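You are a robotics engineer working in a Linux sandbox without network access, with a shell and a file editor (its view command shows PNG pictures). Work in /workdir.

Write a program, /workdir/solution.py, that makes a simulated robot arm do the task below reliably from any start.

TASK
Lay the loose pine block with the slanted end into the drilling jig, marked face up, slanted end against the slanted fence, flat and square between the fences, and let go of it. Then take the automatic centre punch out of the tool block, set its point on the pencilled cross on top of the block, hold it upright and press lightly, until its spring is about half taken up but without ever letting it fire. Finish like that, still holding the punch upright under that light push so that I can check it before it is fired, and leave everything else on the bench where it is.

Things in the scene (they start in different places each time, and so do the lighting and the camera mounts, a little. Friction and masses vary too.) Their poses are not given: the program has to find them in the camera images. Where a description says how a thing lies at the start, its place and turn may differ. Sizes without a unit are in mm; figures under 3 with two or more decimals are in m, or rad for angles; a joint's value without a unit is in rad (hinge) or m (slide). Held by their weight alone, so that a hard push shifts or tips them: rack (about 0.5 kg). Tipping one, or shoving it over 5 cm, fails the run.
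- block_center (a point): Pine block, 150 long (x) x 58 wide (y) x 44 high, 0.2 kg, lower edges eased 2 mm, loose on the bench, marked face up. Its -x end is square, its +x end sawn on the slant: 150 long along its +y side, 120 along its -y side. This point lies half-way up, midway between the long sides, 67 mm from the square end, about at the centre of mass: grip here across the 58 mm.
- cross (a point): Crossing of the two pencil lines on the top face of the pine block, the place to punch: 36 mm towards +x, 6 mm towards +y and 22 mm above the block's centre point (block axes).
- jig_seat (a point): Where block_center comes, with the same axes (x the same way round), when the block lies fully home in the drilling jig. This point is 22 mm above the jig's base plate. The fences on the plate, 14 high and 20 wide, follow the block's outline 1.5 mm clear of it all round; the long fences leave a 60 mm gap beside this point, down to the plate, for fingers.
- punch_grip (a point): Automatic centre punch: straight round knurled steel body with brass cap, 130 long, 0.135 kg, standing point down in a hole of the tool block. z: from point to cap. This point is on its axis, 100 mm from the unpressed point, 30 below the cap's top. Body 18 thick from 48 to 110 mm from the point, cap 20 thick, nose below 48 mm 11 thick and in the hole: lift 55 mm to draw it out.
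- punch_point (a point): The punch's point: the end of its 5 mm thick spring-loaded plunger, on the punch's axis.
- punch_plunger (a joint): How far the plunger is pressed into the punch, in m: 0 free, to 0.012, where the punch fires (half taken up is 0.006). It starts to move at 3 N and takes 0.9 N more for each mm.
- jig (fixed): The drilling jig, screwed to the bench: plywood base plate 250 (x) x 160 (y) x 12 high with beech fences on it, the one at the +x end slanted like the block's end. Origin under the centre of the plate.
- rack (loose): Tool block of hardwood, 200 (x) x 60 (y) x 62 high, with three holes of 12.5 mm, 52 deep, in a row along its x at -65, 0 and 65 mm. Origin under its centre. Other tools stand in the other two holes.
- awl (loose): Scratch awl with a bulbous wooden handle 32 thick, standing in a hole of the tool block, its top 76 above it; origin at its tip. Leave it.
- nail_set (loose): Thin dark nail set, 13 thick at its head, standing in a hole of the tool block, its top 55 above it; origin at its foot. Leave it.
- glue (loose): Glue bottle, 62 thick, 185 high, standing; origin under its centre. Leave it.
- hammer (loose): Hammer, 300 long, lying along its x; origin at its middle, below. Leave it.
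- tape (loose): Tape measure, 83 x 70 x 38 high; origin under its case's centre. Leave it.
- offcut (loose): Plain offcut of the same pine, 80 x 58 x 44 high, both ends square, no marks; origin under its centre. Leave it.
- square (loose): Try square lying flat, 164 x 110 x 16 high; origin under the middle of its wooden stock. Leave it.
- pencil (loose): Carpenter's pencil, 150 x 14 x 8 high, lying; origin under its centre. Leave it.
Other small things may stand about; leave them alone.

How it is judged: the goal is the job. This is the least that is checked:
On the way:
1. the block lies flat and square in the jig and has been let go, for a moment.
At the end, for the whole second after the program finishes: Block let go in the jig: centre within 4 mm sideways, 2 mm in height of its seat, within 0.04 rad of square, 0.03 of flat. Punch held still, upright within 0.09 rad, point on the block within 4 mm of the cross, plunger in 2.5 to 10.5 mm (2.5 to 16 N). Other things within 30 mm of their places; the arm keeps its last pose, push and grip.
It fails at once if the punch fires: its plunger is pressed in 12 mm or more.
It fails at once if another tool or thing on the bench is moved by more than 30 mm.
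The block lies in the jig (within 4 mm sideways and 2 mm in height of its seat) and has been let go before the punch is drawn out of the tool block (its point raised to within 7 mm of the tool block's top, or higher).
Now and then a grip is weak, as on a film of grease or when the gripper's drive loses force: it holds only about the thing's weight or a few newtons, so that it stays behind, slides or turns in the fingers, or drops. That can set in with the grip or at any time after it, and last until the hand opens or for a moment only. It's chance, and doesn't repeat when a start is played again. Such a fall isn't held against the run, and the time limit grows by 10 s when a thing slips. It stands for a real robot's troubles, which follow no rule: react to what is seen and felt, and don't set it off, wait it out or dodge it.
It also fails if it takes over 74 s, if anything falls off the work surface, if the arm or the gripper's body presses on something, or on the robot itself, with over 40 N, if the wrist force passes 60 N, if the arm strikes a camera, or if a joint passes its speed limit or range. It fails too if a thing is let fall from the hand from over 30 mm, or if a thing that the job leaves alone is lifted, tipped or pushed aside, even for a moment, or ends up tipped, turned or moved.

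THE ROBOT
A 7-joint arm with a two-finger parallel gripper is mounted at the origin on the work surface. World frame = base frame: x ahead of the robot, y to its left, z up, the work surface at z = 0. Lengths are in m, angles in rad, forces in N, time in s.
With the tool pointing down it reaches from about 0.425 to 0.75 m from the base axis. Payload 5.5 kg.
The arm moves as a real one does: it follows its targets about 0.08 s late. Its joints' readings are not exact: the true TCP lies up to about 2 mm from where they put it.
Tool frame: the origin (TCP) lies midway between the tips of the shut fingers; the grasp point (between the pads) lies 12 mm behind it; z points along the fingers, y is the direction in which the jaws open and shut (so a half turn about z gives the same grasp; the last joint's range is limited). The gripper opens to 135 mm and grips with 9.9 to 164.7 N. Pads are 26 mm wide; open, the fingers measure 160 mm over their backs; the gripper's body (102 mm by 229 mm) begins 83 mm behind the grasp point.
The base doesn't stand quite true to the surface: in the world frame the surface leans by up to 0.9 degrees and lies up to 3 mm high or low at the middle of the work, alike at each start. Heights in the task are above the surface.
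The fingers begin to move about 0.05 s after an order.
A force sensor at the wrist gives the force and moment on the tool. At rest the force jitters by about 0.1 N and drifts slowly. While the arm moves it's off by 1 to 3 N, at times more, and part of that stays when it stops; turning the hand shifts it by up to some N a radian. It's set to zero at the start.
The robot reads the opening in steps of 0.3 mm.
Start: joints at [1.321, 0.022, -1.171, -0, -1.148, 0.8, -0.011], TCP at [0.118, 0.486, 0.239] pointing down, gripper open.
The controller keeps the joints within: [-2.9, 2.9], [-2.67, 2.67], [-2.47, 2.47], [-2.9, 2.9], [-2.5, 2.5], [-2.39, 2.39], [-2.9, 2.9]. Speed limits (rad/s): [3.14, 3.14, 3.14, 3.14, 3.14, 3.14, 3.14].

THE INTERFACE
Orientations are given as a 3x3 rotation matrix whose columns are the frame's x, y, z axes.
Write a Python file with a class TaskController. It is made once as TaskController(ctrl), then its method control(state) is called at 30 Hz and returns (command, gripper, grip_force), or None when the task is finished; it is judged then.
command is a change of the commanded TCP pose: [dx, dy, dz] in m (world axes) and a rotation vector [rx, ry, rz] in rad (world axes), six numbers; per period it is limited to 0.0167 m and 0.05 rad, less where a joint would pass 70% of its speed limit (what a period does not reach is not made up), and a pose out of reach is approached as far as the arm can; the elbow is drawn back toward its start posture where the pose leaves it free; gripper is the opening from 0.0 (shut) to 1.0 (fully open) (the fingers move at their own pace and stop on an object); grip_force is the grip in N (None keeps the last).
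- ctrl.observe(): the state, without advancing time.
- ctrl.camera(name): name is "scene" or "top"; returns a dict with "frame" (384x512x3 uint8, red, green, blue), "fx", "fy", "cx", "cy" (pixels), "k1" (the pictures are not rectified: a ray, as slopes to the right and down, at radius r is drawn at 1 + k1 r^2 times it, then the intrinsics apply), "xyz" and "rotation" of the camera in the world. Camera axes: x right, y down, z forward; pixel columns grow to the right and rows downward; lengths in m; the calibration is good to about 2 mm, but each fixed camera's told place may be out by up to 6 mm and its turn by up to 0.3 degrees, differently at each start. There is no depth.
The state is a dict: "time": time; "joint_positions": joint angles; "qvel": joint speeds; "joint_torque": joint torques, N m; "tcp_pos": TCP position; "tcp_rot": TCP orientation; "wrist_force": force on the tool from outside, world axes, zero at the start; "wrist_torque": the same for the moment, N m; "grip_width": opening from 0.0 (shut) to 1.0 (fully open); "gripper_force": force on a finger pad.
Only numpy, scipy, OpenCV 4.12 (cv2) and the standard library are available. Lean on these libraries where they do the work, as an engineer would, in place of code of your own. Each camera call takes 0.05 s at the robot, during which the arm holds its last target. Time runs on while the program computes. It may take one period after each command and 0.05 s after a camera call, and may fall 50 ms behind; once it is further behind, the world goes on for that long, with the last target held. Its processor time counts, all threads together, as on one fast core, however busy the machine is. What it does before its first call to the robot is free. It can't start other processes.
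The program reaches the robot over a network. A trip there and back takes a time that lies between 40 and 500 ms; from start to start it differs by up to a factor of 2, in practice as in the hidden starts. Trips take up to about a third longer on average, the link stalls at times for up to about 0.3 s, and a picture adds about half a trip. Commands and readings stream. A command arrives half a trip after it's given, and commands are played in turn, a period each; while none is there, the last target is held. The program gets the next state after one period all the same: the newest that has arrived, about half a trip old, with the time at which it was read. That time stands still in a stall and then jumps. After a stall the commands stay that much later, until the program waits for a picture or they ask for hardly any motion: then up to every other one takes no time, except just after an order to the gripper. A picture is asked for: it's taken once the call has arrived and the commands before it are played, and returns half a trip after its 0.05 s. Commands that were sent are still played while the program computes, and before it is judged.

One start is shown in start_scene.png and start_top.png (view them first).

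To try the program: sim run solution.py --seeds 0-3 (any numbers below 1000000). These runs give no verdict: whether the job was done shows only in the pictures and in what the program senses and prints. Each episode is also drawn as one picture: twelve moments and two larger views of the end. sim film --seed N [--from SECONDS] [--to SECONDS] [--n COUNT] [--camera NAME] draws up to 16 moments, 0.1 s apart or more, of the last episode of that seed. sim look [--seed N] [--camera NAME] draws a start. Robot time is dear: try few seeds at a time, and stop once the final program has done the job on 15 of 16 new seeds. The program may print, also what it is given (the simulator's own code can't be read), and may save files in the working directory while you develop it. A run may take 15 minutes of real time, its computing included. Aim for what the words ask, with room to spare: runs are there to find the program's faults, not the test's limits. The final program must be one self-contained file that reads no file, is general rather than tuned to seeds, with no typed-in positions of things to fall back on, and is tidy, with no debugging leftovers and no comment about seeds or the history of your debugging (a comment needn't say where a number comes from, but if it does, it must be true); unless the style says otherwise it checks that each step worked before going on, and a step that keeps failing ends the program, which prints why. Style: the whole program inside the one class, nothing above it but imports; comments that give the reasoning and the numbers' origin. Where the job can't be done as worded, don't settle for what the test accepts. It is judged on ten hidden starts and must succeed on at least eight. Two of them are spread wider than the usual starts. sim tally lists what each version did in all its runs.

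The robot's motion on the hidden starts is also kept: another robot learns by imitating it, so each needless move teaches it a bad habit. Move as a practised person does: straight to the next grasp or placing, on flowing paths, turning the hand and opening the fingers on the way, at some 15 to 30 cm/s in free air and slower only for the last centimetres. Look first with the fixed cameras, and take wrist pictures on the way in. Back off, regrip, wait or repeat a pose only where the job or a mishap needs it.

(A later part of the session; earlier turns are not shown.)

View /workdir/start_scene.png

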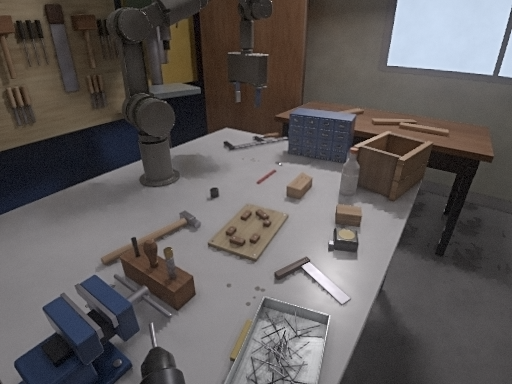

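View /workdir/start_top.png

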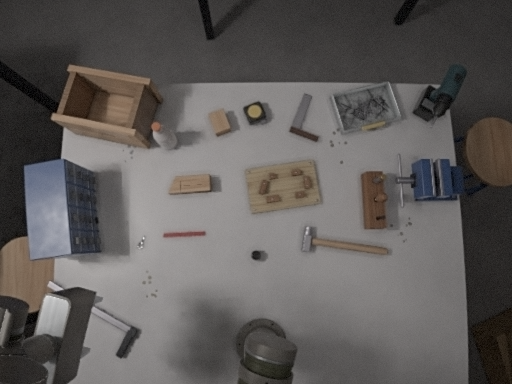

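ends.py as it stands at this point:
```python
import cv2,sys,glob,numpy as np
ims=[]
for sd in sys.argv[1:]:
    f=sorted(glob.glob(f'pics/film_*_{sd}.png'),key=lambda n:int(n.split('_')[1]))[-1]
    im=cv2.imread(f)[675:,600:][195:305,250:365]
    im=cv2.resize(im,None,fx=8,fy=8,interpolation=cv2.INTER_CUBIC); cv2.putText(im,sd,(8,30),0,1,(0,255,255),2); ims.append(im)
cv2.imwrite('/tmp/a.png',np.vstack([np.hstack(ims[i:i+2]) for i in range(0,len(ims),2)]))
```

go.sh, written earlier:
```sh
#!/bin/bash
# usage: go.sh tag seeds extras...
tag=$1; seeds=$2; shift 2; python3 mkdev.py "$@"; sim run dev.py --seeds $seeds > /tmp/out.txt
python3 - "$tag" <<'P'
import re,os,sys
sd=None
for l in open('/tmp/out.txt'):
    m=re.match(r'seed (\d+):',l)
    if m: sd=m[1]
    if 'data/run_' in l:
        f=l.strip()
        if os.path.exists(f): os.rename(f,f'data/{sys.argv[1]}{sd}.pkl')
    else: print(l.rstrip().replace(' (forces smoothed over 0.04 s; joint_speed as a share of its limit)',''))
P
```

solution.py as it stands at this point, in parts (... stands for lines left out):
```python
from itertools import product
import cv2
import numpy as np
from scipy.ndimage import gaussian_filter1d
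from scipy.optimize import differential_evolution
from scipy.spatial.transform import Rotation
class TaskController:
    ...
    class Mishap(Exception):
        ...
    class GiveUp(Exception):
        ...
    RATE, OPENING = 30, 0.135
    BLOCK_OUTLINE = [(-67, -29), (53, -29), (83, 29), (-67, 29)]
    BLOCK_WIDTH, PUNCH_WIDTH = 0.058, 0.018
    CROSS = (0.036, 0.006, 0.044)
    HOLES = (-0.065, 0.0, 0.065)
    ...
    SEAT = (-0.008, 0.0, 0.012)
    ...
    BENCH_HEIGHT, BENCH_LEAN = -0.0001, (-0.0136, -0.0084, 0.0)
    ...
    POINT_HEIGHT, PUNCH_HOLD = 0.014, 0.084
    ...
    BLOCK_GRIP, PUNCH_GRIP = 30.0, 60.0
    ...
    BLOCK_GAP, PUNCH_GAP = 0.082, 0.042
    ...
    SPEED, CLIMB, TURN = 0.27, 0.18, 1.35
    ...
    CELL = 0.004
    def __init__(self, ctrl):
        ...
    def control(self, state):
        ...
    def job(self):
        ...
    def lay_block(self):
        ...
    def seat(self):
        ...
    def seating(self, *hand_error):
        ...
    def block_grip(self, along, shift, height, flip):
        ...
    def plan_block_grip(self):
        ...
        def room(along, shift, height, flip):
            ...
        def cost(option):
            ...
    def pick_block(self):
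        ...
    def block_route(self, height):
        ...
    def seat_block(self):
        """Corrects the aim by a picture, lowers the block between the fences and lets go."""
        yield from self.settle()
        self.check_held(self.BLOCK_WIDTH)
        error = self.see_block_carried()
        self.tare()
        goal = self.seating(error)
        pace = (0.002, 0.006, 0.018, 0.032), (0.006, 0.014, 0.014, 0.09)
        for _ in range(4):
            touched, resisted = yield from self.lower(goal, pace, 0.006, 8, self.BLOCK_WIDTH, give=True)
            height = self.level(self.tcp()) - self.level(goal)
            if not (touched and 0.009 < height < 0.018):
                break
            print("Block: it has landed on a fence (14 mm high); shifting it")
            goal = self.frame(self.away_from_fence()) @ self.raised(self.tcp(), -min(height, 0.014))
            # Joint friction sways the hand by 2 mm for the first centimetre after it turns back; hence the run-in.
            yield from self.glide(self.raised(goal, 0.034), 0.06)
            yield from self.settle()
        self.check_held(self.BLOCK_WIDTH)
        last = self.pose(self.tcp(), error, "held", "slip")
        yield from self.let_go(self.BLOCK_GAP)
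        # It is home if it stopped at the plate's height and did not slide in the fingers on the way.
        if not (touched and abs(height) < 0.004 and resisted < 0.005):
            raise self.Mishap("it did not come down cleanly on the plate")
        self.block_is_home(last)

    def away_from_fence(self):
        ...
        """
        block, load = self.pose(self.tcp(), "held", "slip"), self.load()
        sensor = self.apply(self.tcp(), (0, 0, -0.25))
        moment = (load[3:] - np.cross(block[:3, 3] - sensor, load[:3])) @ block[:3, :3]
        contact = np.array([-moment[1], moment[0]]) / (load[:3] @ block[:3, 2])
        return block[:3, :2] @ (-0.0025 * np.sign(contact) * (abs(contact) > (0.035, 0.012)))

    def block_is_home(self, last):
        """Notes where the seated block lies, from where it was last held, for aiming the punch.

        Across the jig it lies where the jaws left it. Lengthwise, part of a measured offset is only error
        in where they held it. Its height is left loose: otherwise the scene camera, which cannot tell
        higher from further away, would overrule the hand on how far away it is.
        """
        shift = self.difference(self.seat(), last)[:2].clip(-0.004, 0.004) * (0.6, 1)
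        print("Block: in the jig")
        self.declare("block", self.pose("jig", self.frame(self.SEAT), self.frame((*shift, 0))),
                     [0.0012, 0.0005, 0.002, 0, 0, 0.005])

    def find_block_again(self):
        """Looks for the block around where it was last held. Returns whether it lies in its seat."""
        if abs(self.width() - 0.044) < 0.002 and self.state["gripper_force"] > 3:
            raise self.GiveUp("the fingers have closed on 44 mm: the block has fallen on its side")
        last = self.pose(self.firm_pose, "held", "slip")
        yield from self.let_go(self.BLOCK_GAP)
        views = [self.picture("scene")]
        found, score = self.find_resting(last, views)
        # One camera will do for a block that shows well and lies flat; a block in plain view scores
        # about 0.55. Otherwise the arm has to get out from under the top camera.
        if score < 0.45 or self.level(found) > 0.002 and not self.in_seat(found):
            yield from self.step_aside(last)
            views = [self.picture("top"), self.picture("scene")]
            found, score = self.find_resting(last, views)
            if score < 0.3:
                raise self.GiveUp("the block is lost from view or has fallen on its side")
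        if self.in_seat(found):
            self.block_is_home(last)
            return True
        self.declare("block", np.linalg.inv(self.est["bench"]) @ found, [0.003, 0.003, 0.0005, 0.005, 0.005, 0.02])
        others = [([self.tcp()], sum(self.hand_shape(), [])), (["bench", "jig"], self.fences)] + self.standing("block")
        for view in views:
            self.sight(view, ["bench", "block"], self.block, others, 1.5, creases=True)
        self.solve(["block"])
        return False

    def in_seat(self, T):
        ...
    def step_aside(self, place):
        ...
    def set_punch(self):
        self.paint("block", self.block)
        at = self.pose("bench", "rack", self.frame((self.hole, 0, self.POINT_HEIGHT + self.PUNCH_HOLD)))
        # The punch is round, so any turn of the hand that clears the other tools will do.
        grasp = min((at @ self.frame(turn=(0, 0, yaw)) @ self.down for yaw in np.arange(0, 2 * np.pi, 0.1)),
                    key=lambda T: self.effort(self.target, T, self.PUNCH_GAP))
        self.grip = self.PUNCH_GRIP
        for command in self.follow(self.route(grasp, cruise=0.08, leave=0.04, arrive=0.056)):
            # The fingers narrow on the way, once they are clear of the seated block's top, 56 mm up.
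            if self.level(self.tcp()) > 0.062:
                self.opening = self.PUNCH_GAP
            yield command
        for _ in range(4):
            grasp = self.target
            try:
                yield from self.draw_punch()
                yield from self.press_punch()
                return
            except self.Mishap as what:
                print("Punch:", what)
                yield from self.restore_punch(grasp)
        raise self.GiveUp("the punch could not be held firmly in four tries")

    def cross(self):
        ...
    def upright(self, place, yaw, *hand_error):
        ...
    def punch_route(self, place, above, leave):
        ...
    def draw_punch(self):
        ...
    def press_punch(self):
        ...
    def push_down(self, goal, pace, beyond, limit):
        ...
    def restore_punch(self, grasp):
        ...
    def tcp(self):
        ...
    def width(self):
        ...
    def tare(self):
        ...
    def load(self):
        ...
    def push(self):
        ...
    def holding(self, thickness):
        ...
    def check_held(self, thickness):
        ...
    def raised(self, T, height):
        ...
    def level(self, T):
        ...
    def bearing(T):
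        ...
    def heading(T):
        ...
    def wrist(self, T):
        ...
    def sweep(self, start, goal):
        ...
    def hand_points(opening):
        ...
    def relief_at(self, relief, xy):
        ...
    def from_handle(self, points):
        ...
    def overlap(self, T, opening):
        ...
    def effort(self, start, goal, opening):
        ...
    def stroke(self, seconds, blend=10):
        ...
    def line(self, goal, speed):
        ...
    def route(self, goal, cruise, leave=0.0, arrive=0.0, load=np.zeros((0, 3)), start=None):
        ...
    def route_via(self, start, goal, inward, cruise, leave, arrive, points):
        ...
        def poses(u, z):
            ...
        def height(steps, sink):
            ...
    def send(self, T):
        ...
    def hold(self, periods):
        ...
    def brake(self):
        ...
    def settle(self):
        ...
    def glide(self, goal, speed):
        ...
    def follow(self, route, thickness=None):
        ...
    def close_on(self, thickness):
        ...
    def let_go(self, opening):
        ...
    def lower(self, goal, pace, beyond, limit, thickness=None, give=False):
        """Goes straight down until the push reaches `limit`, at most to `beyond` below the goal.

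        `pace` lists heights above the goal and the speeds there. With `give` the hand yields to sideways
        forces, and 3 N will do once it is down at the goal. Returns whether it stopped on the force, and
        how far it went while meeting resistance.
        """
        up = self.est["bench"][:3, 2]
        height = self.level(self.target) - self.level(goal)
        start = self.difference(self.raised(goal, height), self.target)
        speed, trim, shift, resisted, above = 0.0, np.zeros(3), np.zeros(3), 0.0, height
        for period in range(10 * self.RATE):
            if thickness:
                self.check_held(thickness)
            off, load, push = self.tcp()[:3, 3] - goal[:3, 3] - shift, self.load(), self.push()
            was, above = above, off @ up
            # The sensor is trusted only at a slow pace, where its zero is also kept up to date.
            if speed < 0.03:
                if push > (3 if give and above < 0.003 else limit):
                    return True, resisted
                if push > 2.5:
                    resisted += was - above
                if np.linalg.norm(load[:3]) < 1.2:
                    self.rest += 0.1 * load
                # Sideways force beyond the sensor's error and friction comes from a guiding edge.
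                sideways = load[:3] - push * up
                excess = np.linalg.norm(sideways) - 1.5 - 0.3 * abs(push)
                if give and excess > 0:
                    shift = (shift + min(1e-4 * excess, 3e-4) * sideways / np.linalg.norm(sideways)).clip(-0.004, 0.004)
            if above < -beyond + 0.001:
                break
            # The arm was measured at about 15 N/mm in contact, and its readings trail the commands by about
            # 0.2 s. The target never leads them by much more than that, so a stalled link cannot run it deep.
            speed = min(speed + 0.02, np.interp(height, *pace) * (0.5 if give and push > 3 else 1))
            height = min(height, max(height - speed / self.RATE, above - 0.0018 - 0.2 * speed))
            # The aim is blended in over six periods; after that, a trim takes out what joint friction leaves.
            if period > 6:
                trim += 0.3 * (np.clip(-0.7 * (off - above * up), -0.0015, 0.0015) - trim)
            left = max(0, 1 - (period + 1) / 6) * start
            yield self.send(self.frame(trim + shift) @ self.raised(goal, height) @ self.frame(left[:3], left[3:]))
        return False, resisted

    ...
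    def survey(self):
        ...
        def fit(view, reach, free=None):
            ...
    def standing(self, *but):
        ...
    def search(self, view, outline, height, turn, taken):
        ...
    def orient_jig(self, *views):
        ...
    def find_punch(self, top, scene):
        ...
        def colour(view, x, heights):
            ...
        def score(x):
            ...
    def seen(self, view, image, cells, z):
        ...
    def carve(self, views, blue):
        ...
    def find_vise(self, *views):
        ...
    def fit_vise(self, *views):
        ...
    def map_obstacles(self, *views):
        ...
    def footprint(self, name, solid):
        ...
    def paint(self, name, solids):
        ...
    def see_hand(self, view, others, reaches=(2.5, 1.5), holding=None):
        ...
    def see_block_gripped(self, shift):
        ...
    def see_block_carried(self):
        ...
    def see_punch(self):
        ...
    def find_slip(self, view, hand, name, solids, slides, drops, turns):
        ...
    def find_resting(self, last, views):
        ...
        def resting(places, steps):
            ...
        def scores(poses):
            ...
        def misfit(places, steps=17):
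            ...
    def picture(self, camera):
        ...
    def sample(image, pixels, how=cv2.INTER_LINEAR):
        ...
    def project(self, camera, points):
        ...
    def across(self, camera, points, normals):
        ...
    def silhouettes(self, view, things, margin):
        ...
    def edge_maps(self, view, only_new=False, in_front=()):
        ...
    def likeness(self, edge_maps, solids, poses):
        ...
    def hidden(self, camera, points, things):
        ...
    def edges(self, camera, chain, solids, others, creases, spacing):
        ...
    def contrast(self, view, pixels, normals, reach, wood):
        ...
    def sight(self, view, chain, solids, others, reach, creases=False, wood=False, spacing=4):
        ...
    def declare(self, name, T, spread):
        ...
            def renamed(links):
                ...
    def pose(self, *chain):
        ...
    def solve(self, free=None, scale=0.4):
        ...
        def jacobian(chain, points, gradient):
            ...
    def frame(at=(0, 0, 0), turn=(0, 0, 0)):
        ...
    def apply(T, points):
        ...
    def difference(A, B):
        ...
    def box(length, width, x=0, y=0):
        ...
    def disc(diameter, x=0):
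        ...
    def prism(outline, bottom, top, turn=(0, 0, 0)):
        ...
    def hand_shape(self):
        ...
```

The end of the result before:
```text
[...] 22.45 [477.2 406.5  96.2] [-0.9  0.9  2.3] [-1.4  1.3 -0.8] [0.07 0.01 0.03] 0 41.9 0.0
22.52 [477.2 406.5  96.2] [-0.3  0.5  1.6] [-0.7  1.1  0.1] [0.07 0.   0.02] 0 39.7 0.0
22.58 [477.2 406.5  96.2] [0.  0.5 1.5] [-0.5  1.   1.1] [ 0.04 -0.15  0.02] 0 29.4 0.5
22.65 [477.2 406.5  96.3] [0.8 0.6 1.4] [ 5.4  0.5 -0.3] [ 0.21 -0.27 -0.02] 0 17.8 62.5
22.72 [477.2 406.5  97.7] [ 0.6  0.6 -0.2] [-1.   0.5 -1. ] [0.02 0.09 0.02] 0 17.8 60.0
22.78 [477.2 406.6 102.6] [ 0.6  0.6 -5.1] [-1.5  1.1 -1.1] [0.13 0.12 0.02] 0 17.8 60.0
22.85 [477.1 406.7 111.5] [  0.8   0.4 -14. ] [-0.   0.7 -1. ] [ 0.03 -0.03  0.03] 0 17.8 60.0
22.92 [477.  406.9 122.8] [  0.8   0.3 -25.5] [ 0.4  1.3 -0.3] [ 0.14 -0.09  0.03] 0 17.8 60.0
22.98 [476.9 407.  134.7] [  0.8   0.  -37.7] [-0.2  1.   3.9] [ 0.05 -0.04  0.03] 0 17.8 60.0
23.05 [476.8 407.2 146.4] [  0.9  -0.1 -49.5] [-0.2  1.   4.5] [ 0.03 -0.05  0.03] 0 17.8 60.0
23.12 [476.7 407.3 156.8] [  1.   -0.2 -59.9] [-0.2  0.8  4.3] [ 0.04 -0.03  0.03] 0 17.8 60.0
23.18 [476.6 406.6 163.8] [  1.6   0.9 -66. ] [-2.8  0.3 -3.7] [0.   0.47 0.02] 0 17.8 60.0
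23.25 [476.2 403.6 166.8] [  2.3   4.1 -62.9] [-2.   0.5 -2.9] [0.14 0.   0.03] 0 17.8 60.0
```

```bash
cd /workdir && cp solution.py v9.py && python3 - <<'E'
s=open('solution.py').read()
def rep(a,b):
    global s
    assert s.count(a)==1,(s.count(a),a); s=s.replace(a,b)
rep('''        pace = (0.002, 0.006, 0.018, 0.032), (0.006, 0.014, 0.014, 0.09)
''','''        # Heights and speeds: slow where it may meet a fence, slowest onto the plate, which is stiffer still.
        pace = (0.002, 0.006, 0.018, 0.032), (0.004, 0.014, 0.014, 0.09)
''')
rep('''        last = self.pose(self.tcp(), error, "held", "slip")
        yield from self.let_go(self.BLOCK_GAP)
''','''        held = [self.tcp(), error, "held", "slip"]
        yield from self.let_go(self.BLOCK_GAP)
''')
rep('''on the plate")
        self.block_is_home(last)
''','''on the plate")
        self.block_is_home(held)
''')
rep('''    def block_is_home(self, last):
        """Notes where the seated block lies, from where it was last held, for aiming the punch.
''','''    def block_is_home(self, held):
        """Notes where the seated block lies, from the chain by which it was last held, for aiming the punch.
''')
rep('''        shift = self.difference(self.seat(), last)[:2].clip(-0.004, 0.004) * (0.6, 1)
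''','''        # Held down between the fences, it was within their 1.5 mm of the seat. That corrects the cameras,
        # and with them the place of the tool block.
        if abs(self.difference(self.seat(), self.pose(*held))[:3]).max() < 0.007:
            seat = ["bench", "jig", self.frame(self.SEAT)]
            self.ties.append((held, seat, np.zeros((2, 3)), self.seat()[:3, :2].T, 0.001))
            self.solve()
        shift = self.difference(self.seat(), self.pose(*held))[:2].clip(-0.004, 0.004) * (0.6, 1)
''')
rep('''        last = self.pose(self.firm_pose, "held", "slip")
''','''        held = [self.firm_pose, "held", "slip"]
        last = self.pose(*held)
''')
rep('''            self.block_is_home(last)
            return True''','''            self.block_is_home(held)
            return True''')
rep("measured at about 15 N/mm in contact, and its readings trail the commands by about\n            # 0.2 s.","measured at 15 to 30 N/mm in contact, and its readings trail the commands by about\n            # 0.2 s.")
open('solution.py','w').write(s)
E
awk 'length>120' solution.py; grep -n "firm_pose" solution.py; ./go.sh m 1089,1094,1165
```

```text
267:        held = [self.firm_pose, "held", "slip"]
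393:        goal, drawn = grasp, np.linalg.norm(self.difference(grasp, self.firm_pose)[:2]) > 0.006
438:            self.firm_pose = self.tcp()
619:            self.firm_pose, spare = self.tcp(), self.width() - thickness
seed 1089: ran (28.2 s, 0.78 s of it while the program computed)
  peaks: {'wrist_N': 25.75, 'joint_speed': 0.53}
  printed:
    0.23 grip 0.036 0 0.028 0 overlap 0.0372 0.0372 at [ 0.46 -0.45]
    5.92 closed 0.0581 30.034
    10.07 carried [-3.36  0.08 -0.18  0.12  0.65 -1.37] [ -0.23   0.     1.3   -0.   -14.74  -0.  ]
    10.94 lower True 0.0 [ -0.01   0.23 -16.29  -0.35  -1.8    0.14] [-0.33  0.42  9.71] 0.9s
    Block: it has landed on a fence (14 mm high); shifting it
    12.81 lower True 0.0011 [  0.49   0.73 -12.1   -1.99  -0.87  -1.25] [ 2.38 -2.71  8.12] 1.2s
    Block: it has landed on a fence (14 mm high); shifting it
    15.01 lower True 0.0022 [ -0.08  -0.15 -12.67   0.48  -2.19  -1.16] [-3.17 -8.02 20.8 ] 1.5s
    Block: it has landed on a fence (14 mm high); shifting it
    18.44 lower True 0.0 [ 0.13  0.19 -0.2  -0.28 -1.47  0.22] [-0.75  0.46  3.66] 2.8s
    Block: in the jig
    21.34 closed 0.0178 59.8184
    24.81 punch [ 2.44  1.24 18.96] tip x -0.0005 push -2.1511
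    26.45 lower True 0.0053 [-0.41  0.21  5.04  0.29 -2.53 -0.22] [-0.17 -0.    7.53] 1.6s
    26.78 punch [ 1.11 -0.24 -6.07] tip x -0.0005 push 8.2935
    Punch: held 1.1 mm from the cross, leaning 0.001 rad, at 8.3 N (plunger in 5.9 mm)
seed 1094: ran (2.08 s, 0.55 s of it while the program computed)
  peaks: {'wrist_N': 0.03, 'joint_speed': 0.0}
  printed:
    Stopped: the block lies under the vise's handle, where the fingers cannot get down beside it
seed 1165: ran (2.1 s, 0.56 s of it while the program computed)
  peaks: {'wrist_N': 0.03, 'joint_speed': 0.0}
  printed:
    Stopped: the block lies under the vise's handle, where the fingers cannot get down beside it
seed 1089 drawn, picture: /workdir/pics/film_105_1089.png
3 run
```

```bash
cd /workdir && python3 - <<'E'
s=open('solution.py').read()
a=s.index('''        for _ in range(4):
            touched, resisted'''); b=s.index('''        self.check_held(self.BLOCK_WIDTH)
        held = ''')
s=s[:a]+'''        for tries_left in reversed(range(5)):
            touched, resisted = yield from self.lower(goal, pace, 0.006, 8, self.BLOCK_WIDTH, give=True)
            height = self.level(self.tcp()) - self.level(goal)
            if not (tries_left and touched and 0.009 < height < 0.018):
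                break
            print("Block: it has landed on a fence (14 mm high); shifting it")
            goal = self.frame(self.away_from_fence()) @ self.raised(self.tcp(), -min(height, 0.014))
            # Joint friction sways the hand by 2 mm for the first centimetre after it turns back; hence the run-in.
            yield from self.glide(self.raised(goal, 0.034), 0.06)
            yield from self.settle()
'''+s[b:]
open('solution.py','w').write(s)
E
sed -n 204,292p solution.py; sed -n '/def survey/,/def standing/p' solution.py; sed -n '/def find_vise/,/def footprint/p' solution.py
```

```text
                                   arrive=0.002, load=load, start=lead[-1] if lead else None)]

    def seat_block(self):
        """Corrects the aim by a picture, lowers the block between the fences and lets go."""
        yield from self.settle()
        self.check_held(self.BLOCK_WIDTH)
        error = self.see_block_carried()
        self.tare()
        goal = self.seating(error)
        # Heights and speeds: slow where it may meet a fence, slowest onto the plate, which is stiffer still.
        pace = (0.002, 0.006, 0.018, 0.032), (0.004, 0.014, 0.014, 0.09)
        for tries_left in reversed(range(5)):
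            touched, resisted = yield from self.lower(goal, pace, 0.006, 8, self.BLOCK_WIDTH, give=True)
            height = self.level(self.tcp()) - self.level(goal)
            if not (tries_left and touched and 0.009 < height < 0.018):
                break
            print("Block: it has landed on a fence (14 mm high); shifting it")
            goal = self.frame(self.away_from_fence()) @ self.raised(self.tcp(), -min(height, 0.014))
            # Joint friction sways the hand by 2 mm for the first centimetre after it turns back; hence the run-in.
            yield from self.glide(self.raised(goal, 0.034), 0.06)
            yield from self.settle()
        self.check_held(self.BLOCK_WIDTH)
        held = [self.tcp(), error, "held", "slip"]
        yield from self.let_go(self.BLOCK_GAP)
        # It is home if it stopped at the plate's height and did not slide in the fingers on the way.
        if not (touched and abs(height) < 0.004 and resisted < 0.005):
            raise self.Mishap("it did not come down cleanly on the plate")
        self.block_is_home(held)

    def away_from_fence(self):
        """A step away from the side or end on which the block bears, as told by the wrist moment.

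        The step is 2.5 mm: well within the 3.5 mm that clearance and eased edges forgive each way.
        The sensor lies 0.25 m behind the TCP, by the ratio of moment to force in sideways contacts.
        """
        block, load = self.pose(self.tcp(), "held", "slip"), self.load()
        sensor = self.apply(self.tcp(), (0, 0, -0.25))
        moment = (load[3:] - np.cross(block[:3, 3] - sensor, load[:3])) @ block[:3, :3]
        contact = np.array([-moment[1], moment[0]]) / (load[:3] @ block[:3, 2])
        return block[:3, :2] @ (-0.0025 * np.sign(contact) * (abs(contact) > (0.035, 0.012)))

    def block_is_home(self, held):
        """Notes where the seated block lies, from the chain by which it was last held, for aiming the punch.

        Across the jig it lies where the jaws left it. Lengthwise, part of a measured offset is only error
        in where they held it. Its height is left loose: otherwise the scene camera, which cannot tell
        higher from further away, would overrule the hand on how far away it is.
        """
        # Held down between the fences, it was within their 1.5 mm of the seat. That corrects the cameras,
        # and with them the place of the tool block.
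        if abs(self.difference(self.seat(), self.pose(*held))[:3]).max() < 0.007:
            seat = ["bench", "jig", self.frame(self.SEAT)]
            self.ties.append((held, seat, np.zeros((2, 3)), self.seat()[:3, :2].T, 0.001))
            self.solve()
        shift = self.difference(self.seat(), self.pose(*held))[:2].clip(-0.004, 0.004) * (0.6, 1)
        print("Block: in the jig")
        self.declare("block", self.pose("jig", self.frame(self.SEAT), self.frame((*shift, 0))),
                     [0.0012, 0.0005, 0.002, 0, 0, 0.005])

    def find_block_again(self):
        """Looks for the block around where it was last held. Returns whether it lies in its seat."""
        if abs(self.width() - 0.044) < 0.002 and self.state["gripper_force"] > 3:
            raise self.GiveUp("the fingers have closed on 44 mm: the block has fallen on its side")
        held = [self.firm_pose, "held", "slip"]
        last = self.pose(*held)
        yield from self.let_go(self.BLOCK_GAP)
        views = [self.picture("scene")]
        found, score = self.find_resting(last, views)
        # One camera will do for a block that shows well and lies flat; a block in plain view scores
        # about 0.55. Otherwise the arm has to get out from under the top camera.
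        if score < 0.45 or self.level(found) > 0.002 and not self.in_seat(found):
            yield from self.step_aside(last)
            views = [self.picture("top"), self.picture("scene")]
            found, score = self.find_resting(last, views)
            if score < 0.3:
                raise self.GiveUp("the block is lost from view or has fallen on its side")
        if self.in_seat(found):
            self.block_is_home(held)
            return True
        self.declare("block", np.linalg.inv(self.est["bench"]) @ found, [0.003, 0.003, 0.0005, 0.005, 0.005, 0.02])
        others = [([self.tcp()], sum(self.hand_shape(), [])), (["bench", "jig"], self.fences)] + self.standing("block")
        for view in views:
            self.sight(view, ["bench", "block"], self.block, others, 1.5, creases=True)
        self.solve(["block"])
        return False

    def in_seat(self, T):
        off = self.difference(self.seat(), T)
        return np.hypot(*off[:2]) < 0.005 and off[2] < 0.002 and np.linalg.norm(off[3:]) < 0.06
    def survey(self):
        """Finds the jig, the tool block, the block, the punch and the obstacles before the arm moves."""
        self.target = self.tcp()
        self.declare("bench", self.frame((0, 0, self.BENCH_HEIGHT), self.BENCH_LEAN), [0, 0, 0.0003, 0.0005, 0.0005, 0])
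        top, scene = self.picture("top"), self.picture("scene")
        # Largest first, as a smaller outline also fits on part of a larger thing. True fits score over 0.65.
        for name, outline, height, turn, taken in (
                ("jig", self.box(250, 160), 0.012, np.pi, ()),
                ("rack", self.box(200, 60), 0.062, np.pi, [("jig", 0.1)]),
                ("block", self.BLOCK_OUTLINE, 0.044, 2 * np.pi, [("jig", 0.1), ("rack", 0.06)])):
            score, T = self.search(top, outline, height, turn, taken)
            if score < 0.5:
                raise self.GiveUp("cannot find the %s" % name)
            self.declare(name, T, [0.02, 0.02, 0, 0, 0, 0.2])

        def fit(view, reach, free=None):
            for name, solids in dict(jig=self.plate, rack=self.rack, block=self.block).items():
                others = self.standing(name) + [(["bench", "rack"], self.tools)]
                self.sight(view, ["bench", name], solids, others, reach, creases=reach < 2, wood=True)
            self.solve(free, reach / 4)

        # Coarse to fine: the things to the top camera, the scene camera to the things, then all together.
        fit(top, 4, ["jig", "rack", "block"])
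        fit(top, 2, ["jig", "rack", "block"])
        fit(scene, 6, ["scene"])
        fit(scene, 3)
        self.find_vise(top, scene)
        self.orient_jig(top, scene)
        fit(scene, 1.5)
        fit(top, 1.5)
        self.see_hand(scene, [], (4, 2, 1.5))
        self.hole = self.find_punch(top, scene)
        self.map_obstacles(top, scene)
        # With the block blanked out, these pictures later tell its edges from those of the standing things.
        for view in top, scene:
            view["image"][self.silhouettes(view, [(["bench", "block"], self.block)], 4)] = view["white"], 0
            self.background[view["camera"]] = view["image"]

    def standing(self, *but):
    def find_vise(self, *views):
        """The vise's steel handle juts out over the bench. Too grey for the map, it is found by its edges.

        It is looked for 70 to 180 mm from the middle of each blue thing, on the side that faces the work.
        """
        blue = self.carve(views, blue=True) > 0
        count, labels = cv2.connectedComponents(cv2.dilate(np.uint8(blue), np.ones((17, 17))))
        middles = [self.grid[labels == k].mean(0) for k in range(1, count) if blue[labels == k].sum() > 150]
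        if not middles:
            return
        steps = np.arange(-0.024, 0.025, 0.004), np.arange(0.07, 0.18, 0.003)
        poses = np.array([self.frame((x + aside, y - np.copysign(ahead, y), 0.08), (0, 0, np.pi * (y > 0)))
                          for (x, y), aside, ahead in product(middles, *steps)])
        scores = sum(self.likeness(self.edge_maps(view), self.handle, self.est["bench"] @ poses) for view in views)
        # The handle scores about 0.58 a view, the cabinet's drawers up to 0.4.
        if scores.max() > 0.45 * len(views):
            self.declare("vise", poses[scores.argmax()], [0.004, 0.004, 0.003, 0, 0, 0.005])

    def fit_vise(self, *views):
        """Fits the handle to the cameras as they stand. Shiny steel is too unsure a guide to move them by."""
        for reach in (2, 1.2):
            for view in views:
                self.sight(view, ["bench", "vise"], self.handle, [], reach)
            self.solve(["vise"], reach / 4)
        self.sightings = {key: m for key, m in self.sightings.items() if "vise" not in key}

    def map_obstacles(self, *views):
        """The height map: the carved shapes, and in their place the known things where those were found."""
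        self.relief = np.maximum(self.carve(views, blue=True), self.carve(views, blue=False))
        for name, solids in (("jig", self.plate), ("rack", self.rack), ("block", self.block)):
            self.relief[cv2.dilate(self.footprint(name, solids[0]), np.ones((9, 9))) > 0] = 0
        # The glue bottle (62 thick, 185 high) is as pale as the bench, but its nozzle is orange.
        orange = np.min([self.seen(view, view["rgb"] @ (1, -1, 0) / view["white"], self.cells, 0.178)
                         for view in views], 0)
        if orange.max() > 0.2:
            nozzle = self.grid[tuple(self.cells[orange.argmax()])]
            self.relief[np.linalg.norm(self.grid - nozzle, axis=2) < 0.036] = 0.185
        if "vise" in self.est:
            self.fit_vise(*views)
            # Shine can hide the jaw's blue, so it is painted in as well.
            self.paint("vise", self.jaw)
        self.paint("jig", self.plate + self.fences)
        self.paint("rack", self.rack + [tool for x, tool in zip(self.HOLES, self.tools) if x != self.hole])
        # The punch is in the keep-out map only until the next painting, which comes when it is to be taken.
        without_punch = self.relief
        self.paint("rack", self.tools)
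        self.relief = without_punch

    def footprint(self, name, solid):
```

```bash
cd /workdir && sed -i 's/0.009 < height < 0.018/0.009 < height < 0.02/' solution.py && cp solution.py v10.py && sim run solution.py --seeds 400-403 | sed 's/ (forces smoothed.*limit)//' && python3 ends.py 400 401 402 403; sim tally | tail -2
```

View /tmp/a.png

```text
seed 400: ran (20.04 s, 0.88 s of it while the program computed)
  peaks: {'wrist_N': 7.88, 'joint_speed': 0.52}
  printed:
    Block: in the jig
    Punch: held 0.7 mm from the cross, leaning 0.001 rad, at 9.2 N (plunger in 6.9 mm)
seed 401: ran (21.16 s, 0.97 s of it while the program computed)
  peaks: {'wrist_N': 20.35, 'joint_speed': 0.24}
  printed:
    Block: in the jig
    Punch: held 0.6 mm from the cross, leaning 0.004 rad, at 8.1 N (plunger in 5.6 mm)
seed 402: ran (17.87 s, 0.88 s of it while the program computed)
  peaks: {'wrist_N': 7.24, 'joint_speed': 0.47}
  printed:
    Block: in the jig
    Punch: held 0.6 mm from the cross, leaning 0.002 rad, at 8.6 N (plunger in 6.3 mm)
seed 403: ran (19.68 s, 0.95 s of it while the program computed)
  peaks: {'wrist_N': 6.97, 'joint_speed': 0.54}
  printed:
    Block: the grip is weak; setting it down to grip again
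    Block: in the jig
    Punch: held 0.4 mm from the cross, leaning 0.005 rad, at 7.9 N (plunger in 5.5 mm)
seed 400 drawn, picture: /workdir/pics/film_109_400.png
seed 401 drawn, picture: /workdir/pics/film_109_401.png
seed 402 drawn, picture: /workdir/pics/film_109_402.png
seed 403 drawn, picture: /workdir/pics/film_109_403.png
4 run
version 24, dev.py: 3 runs, on seeds 1089,1094,1165; peak wrist force 26 N, highest fall 0 mm, largest shift of a thing to be left alone 3 mm
version 25, solution.py as it stands: 4 runs, on seeds 400-403; peak wrist force 20 N, highest fall 0 mm, largest shift of a thing to be left alone 2 mm
```

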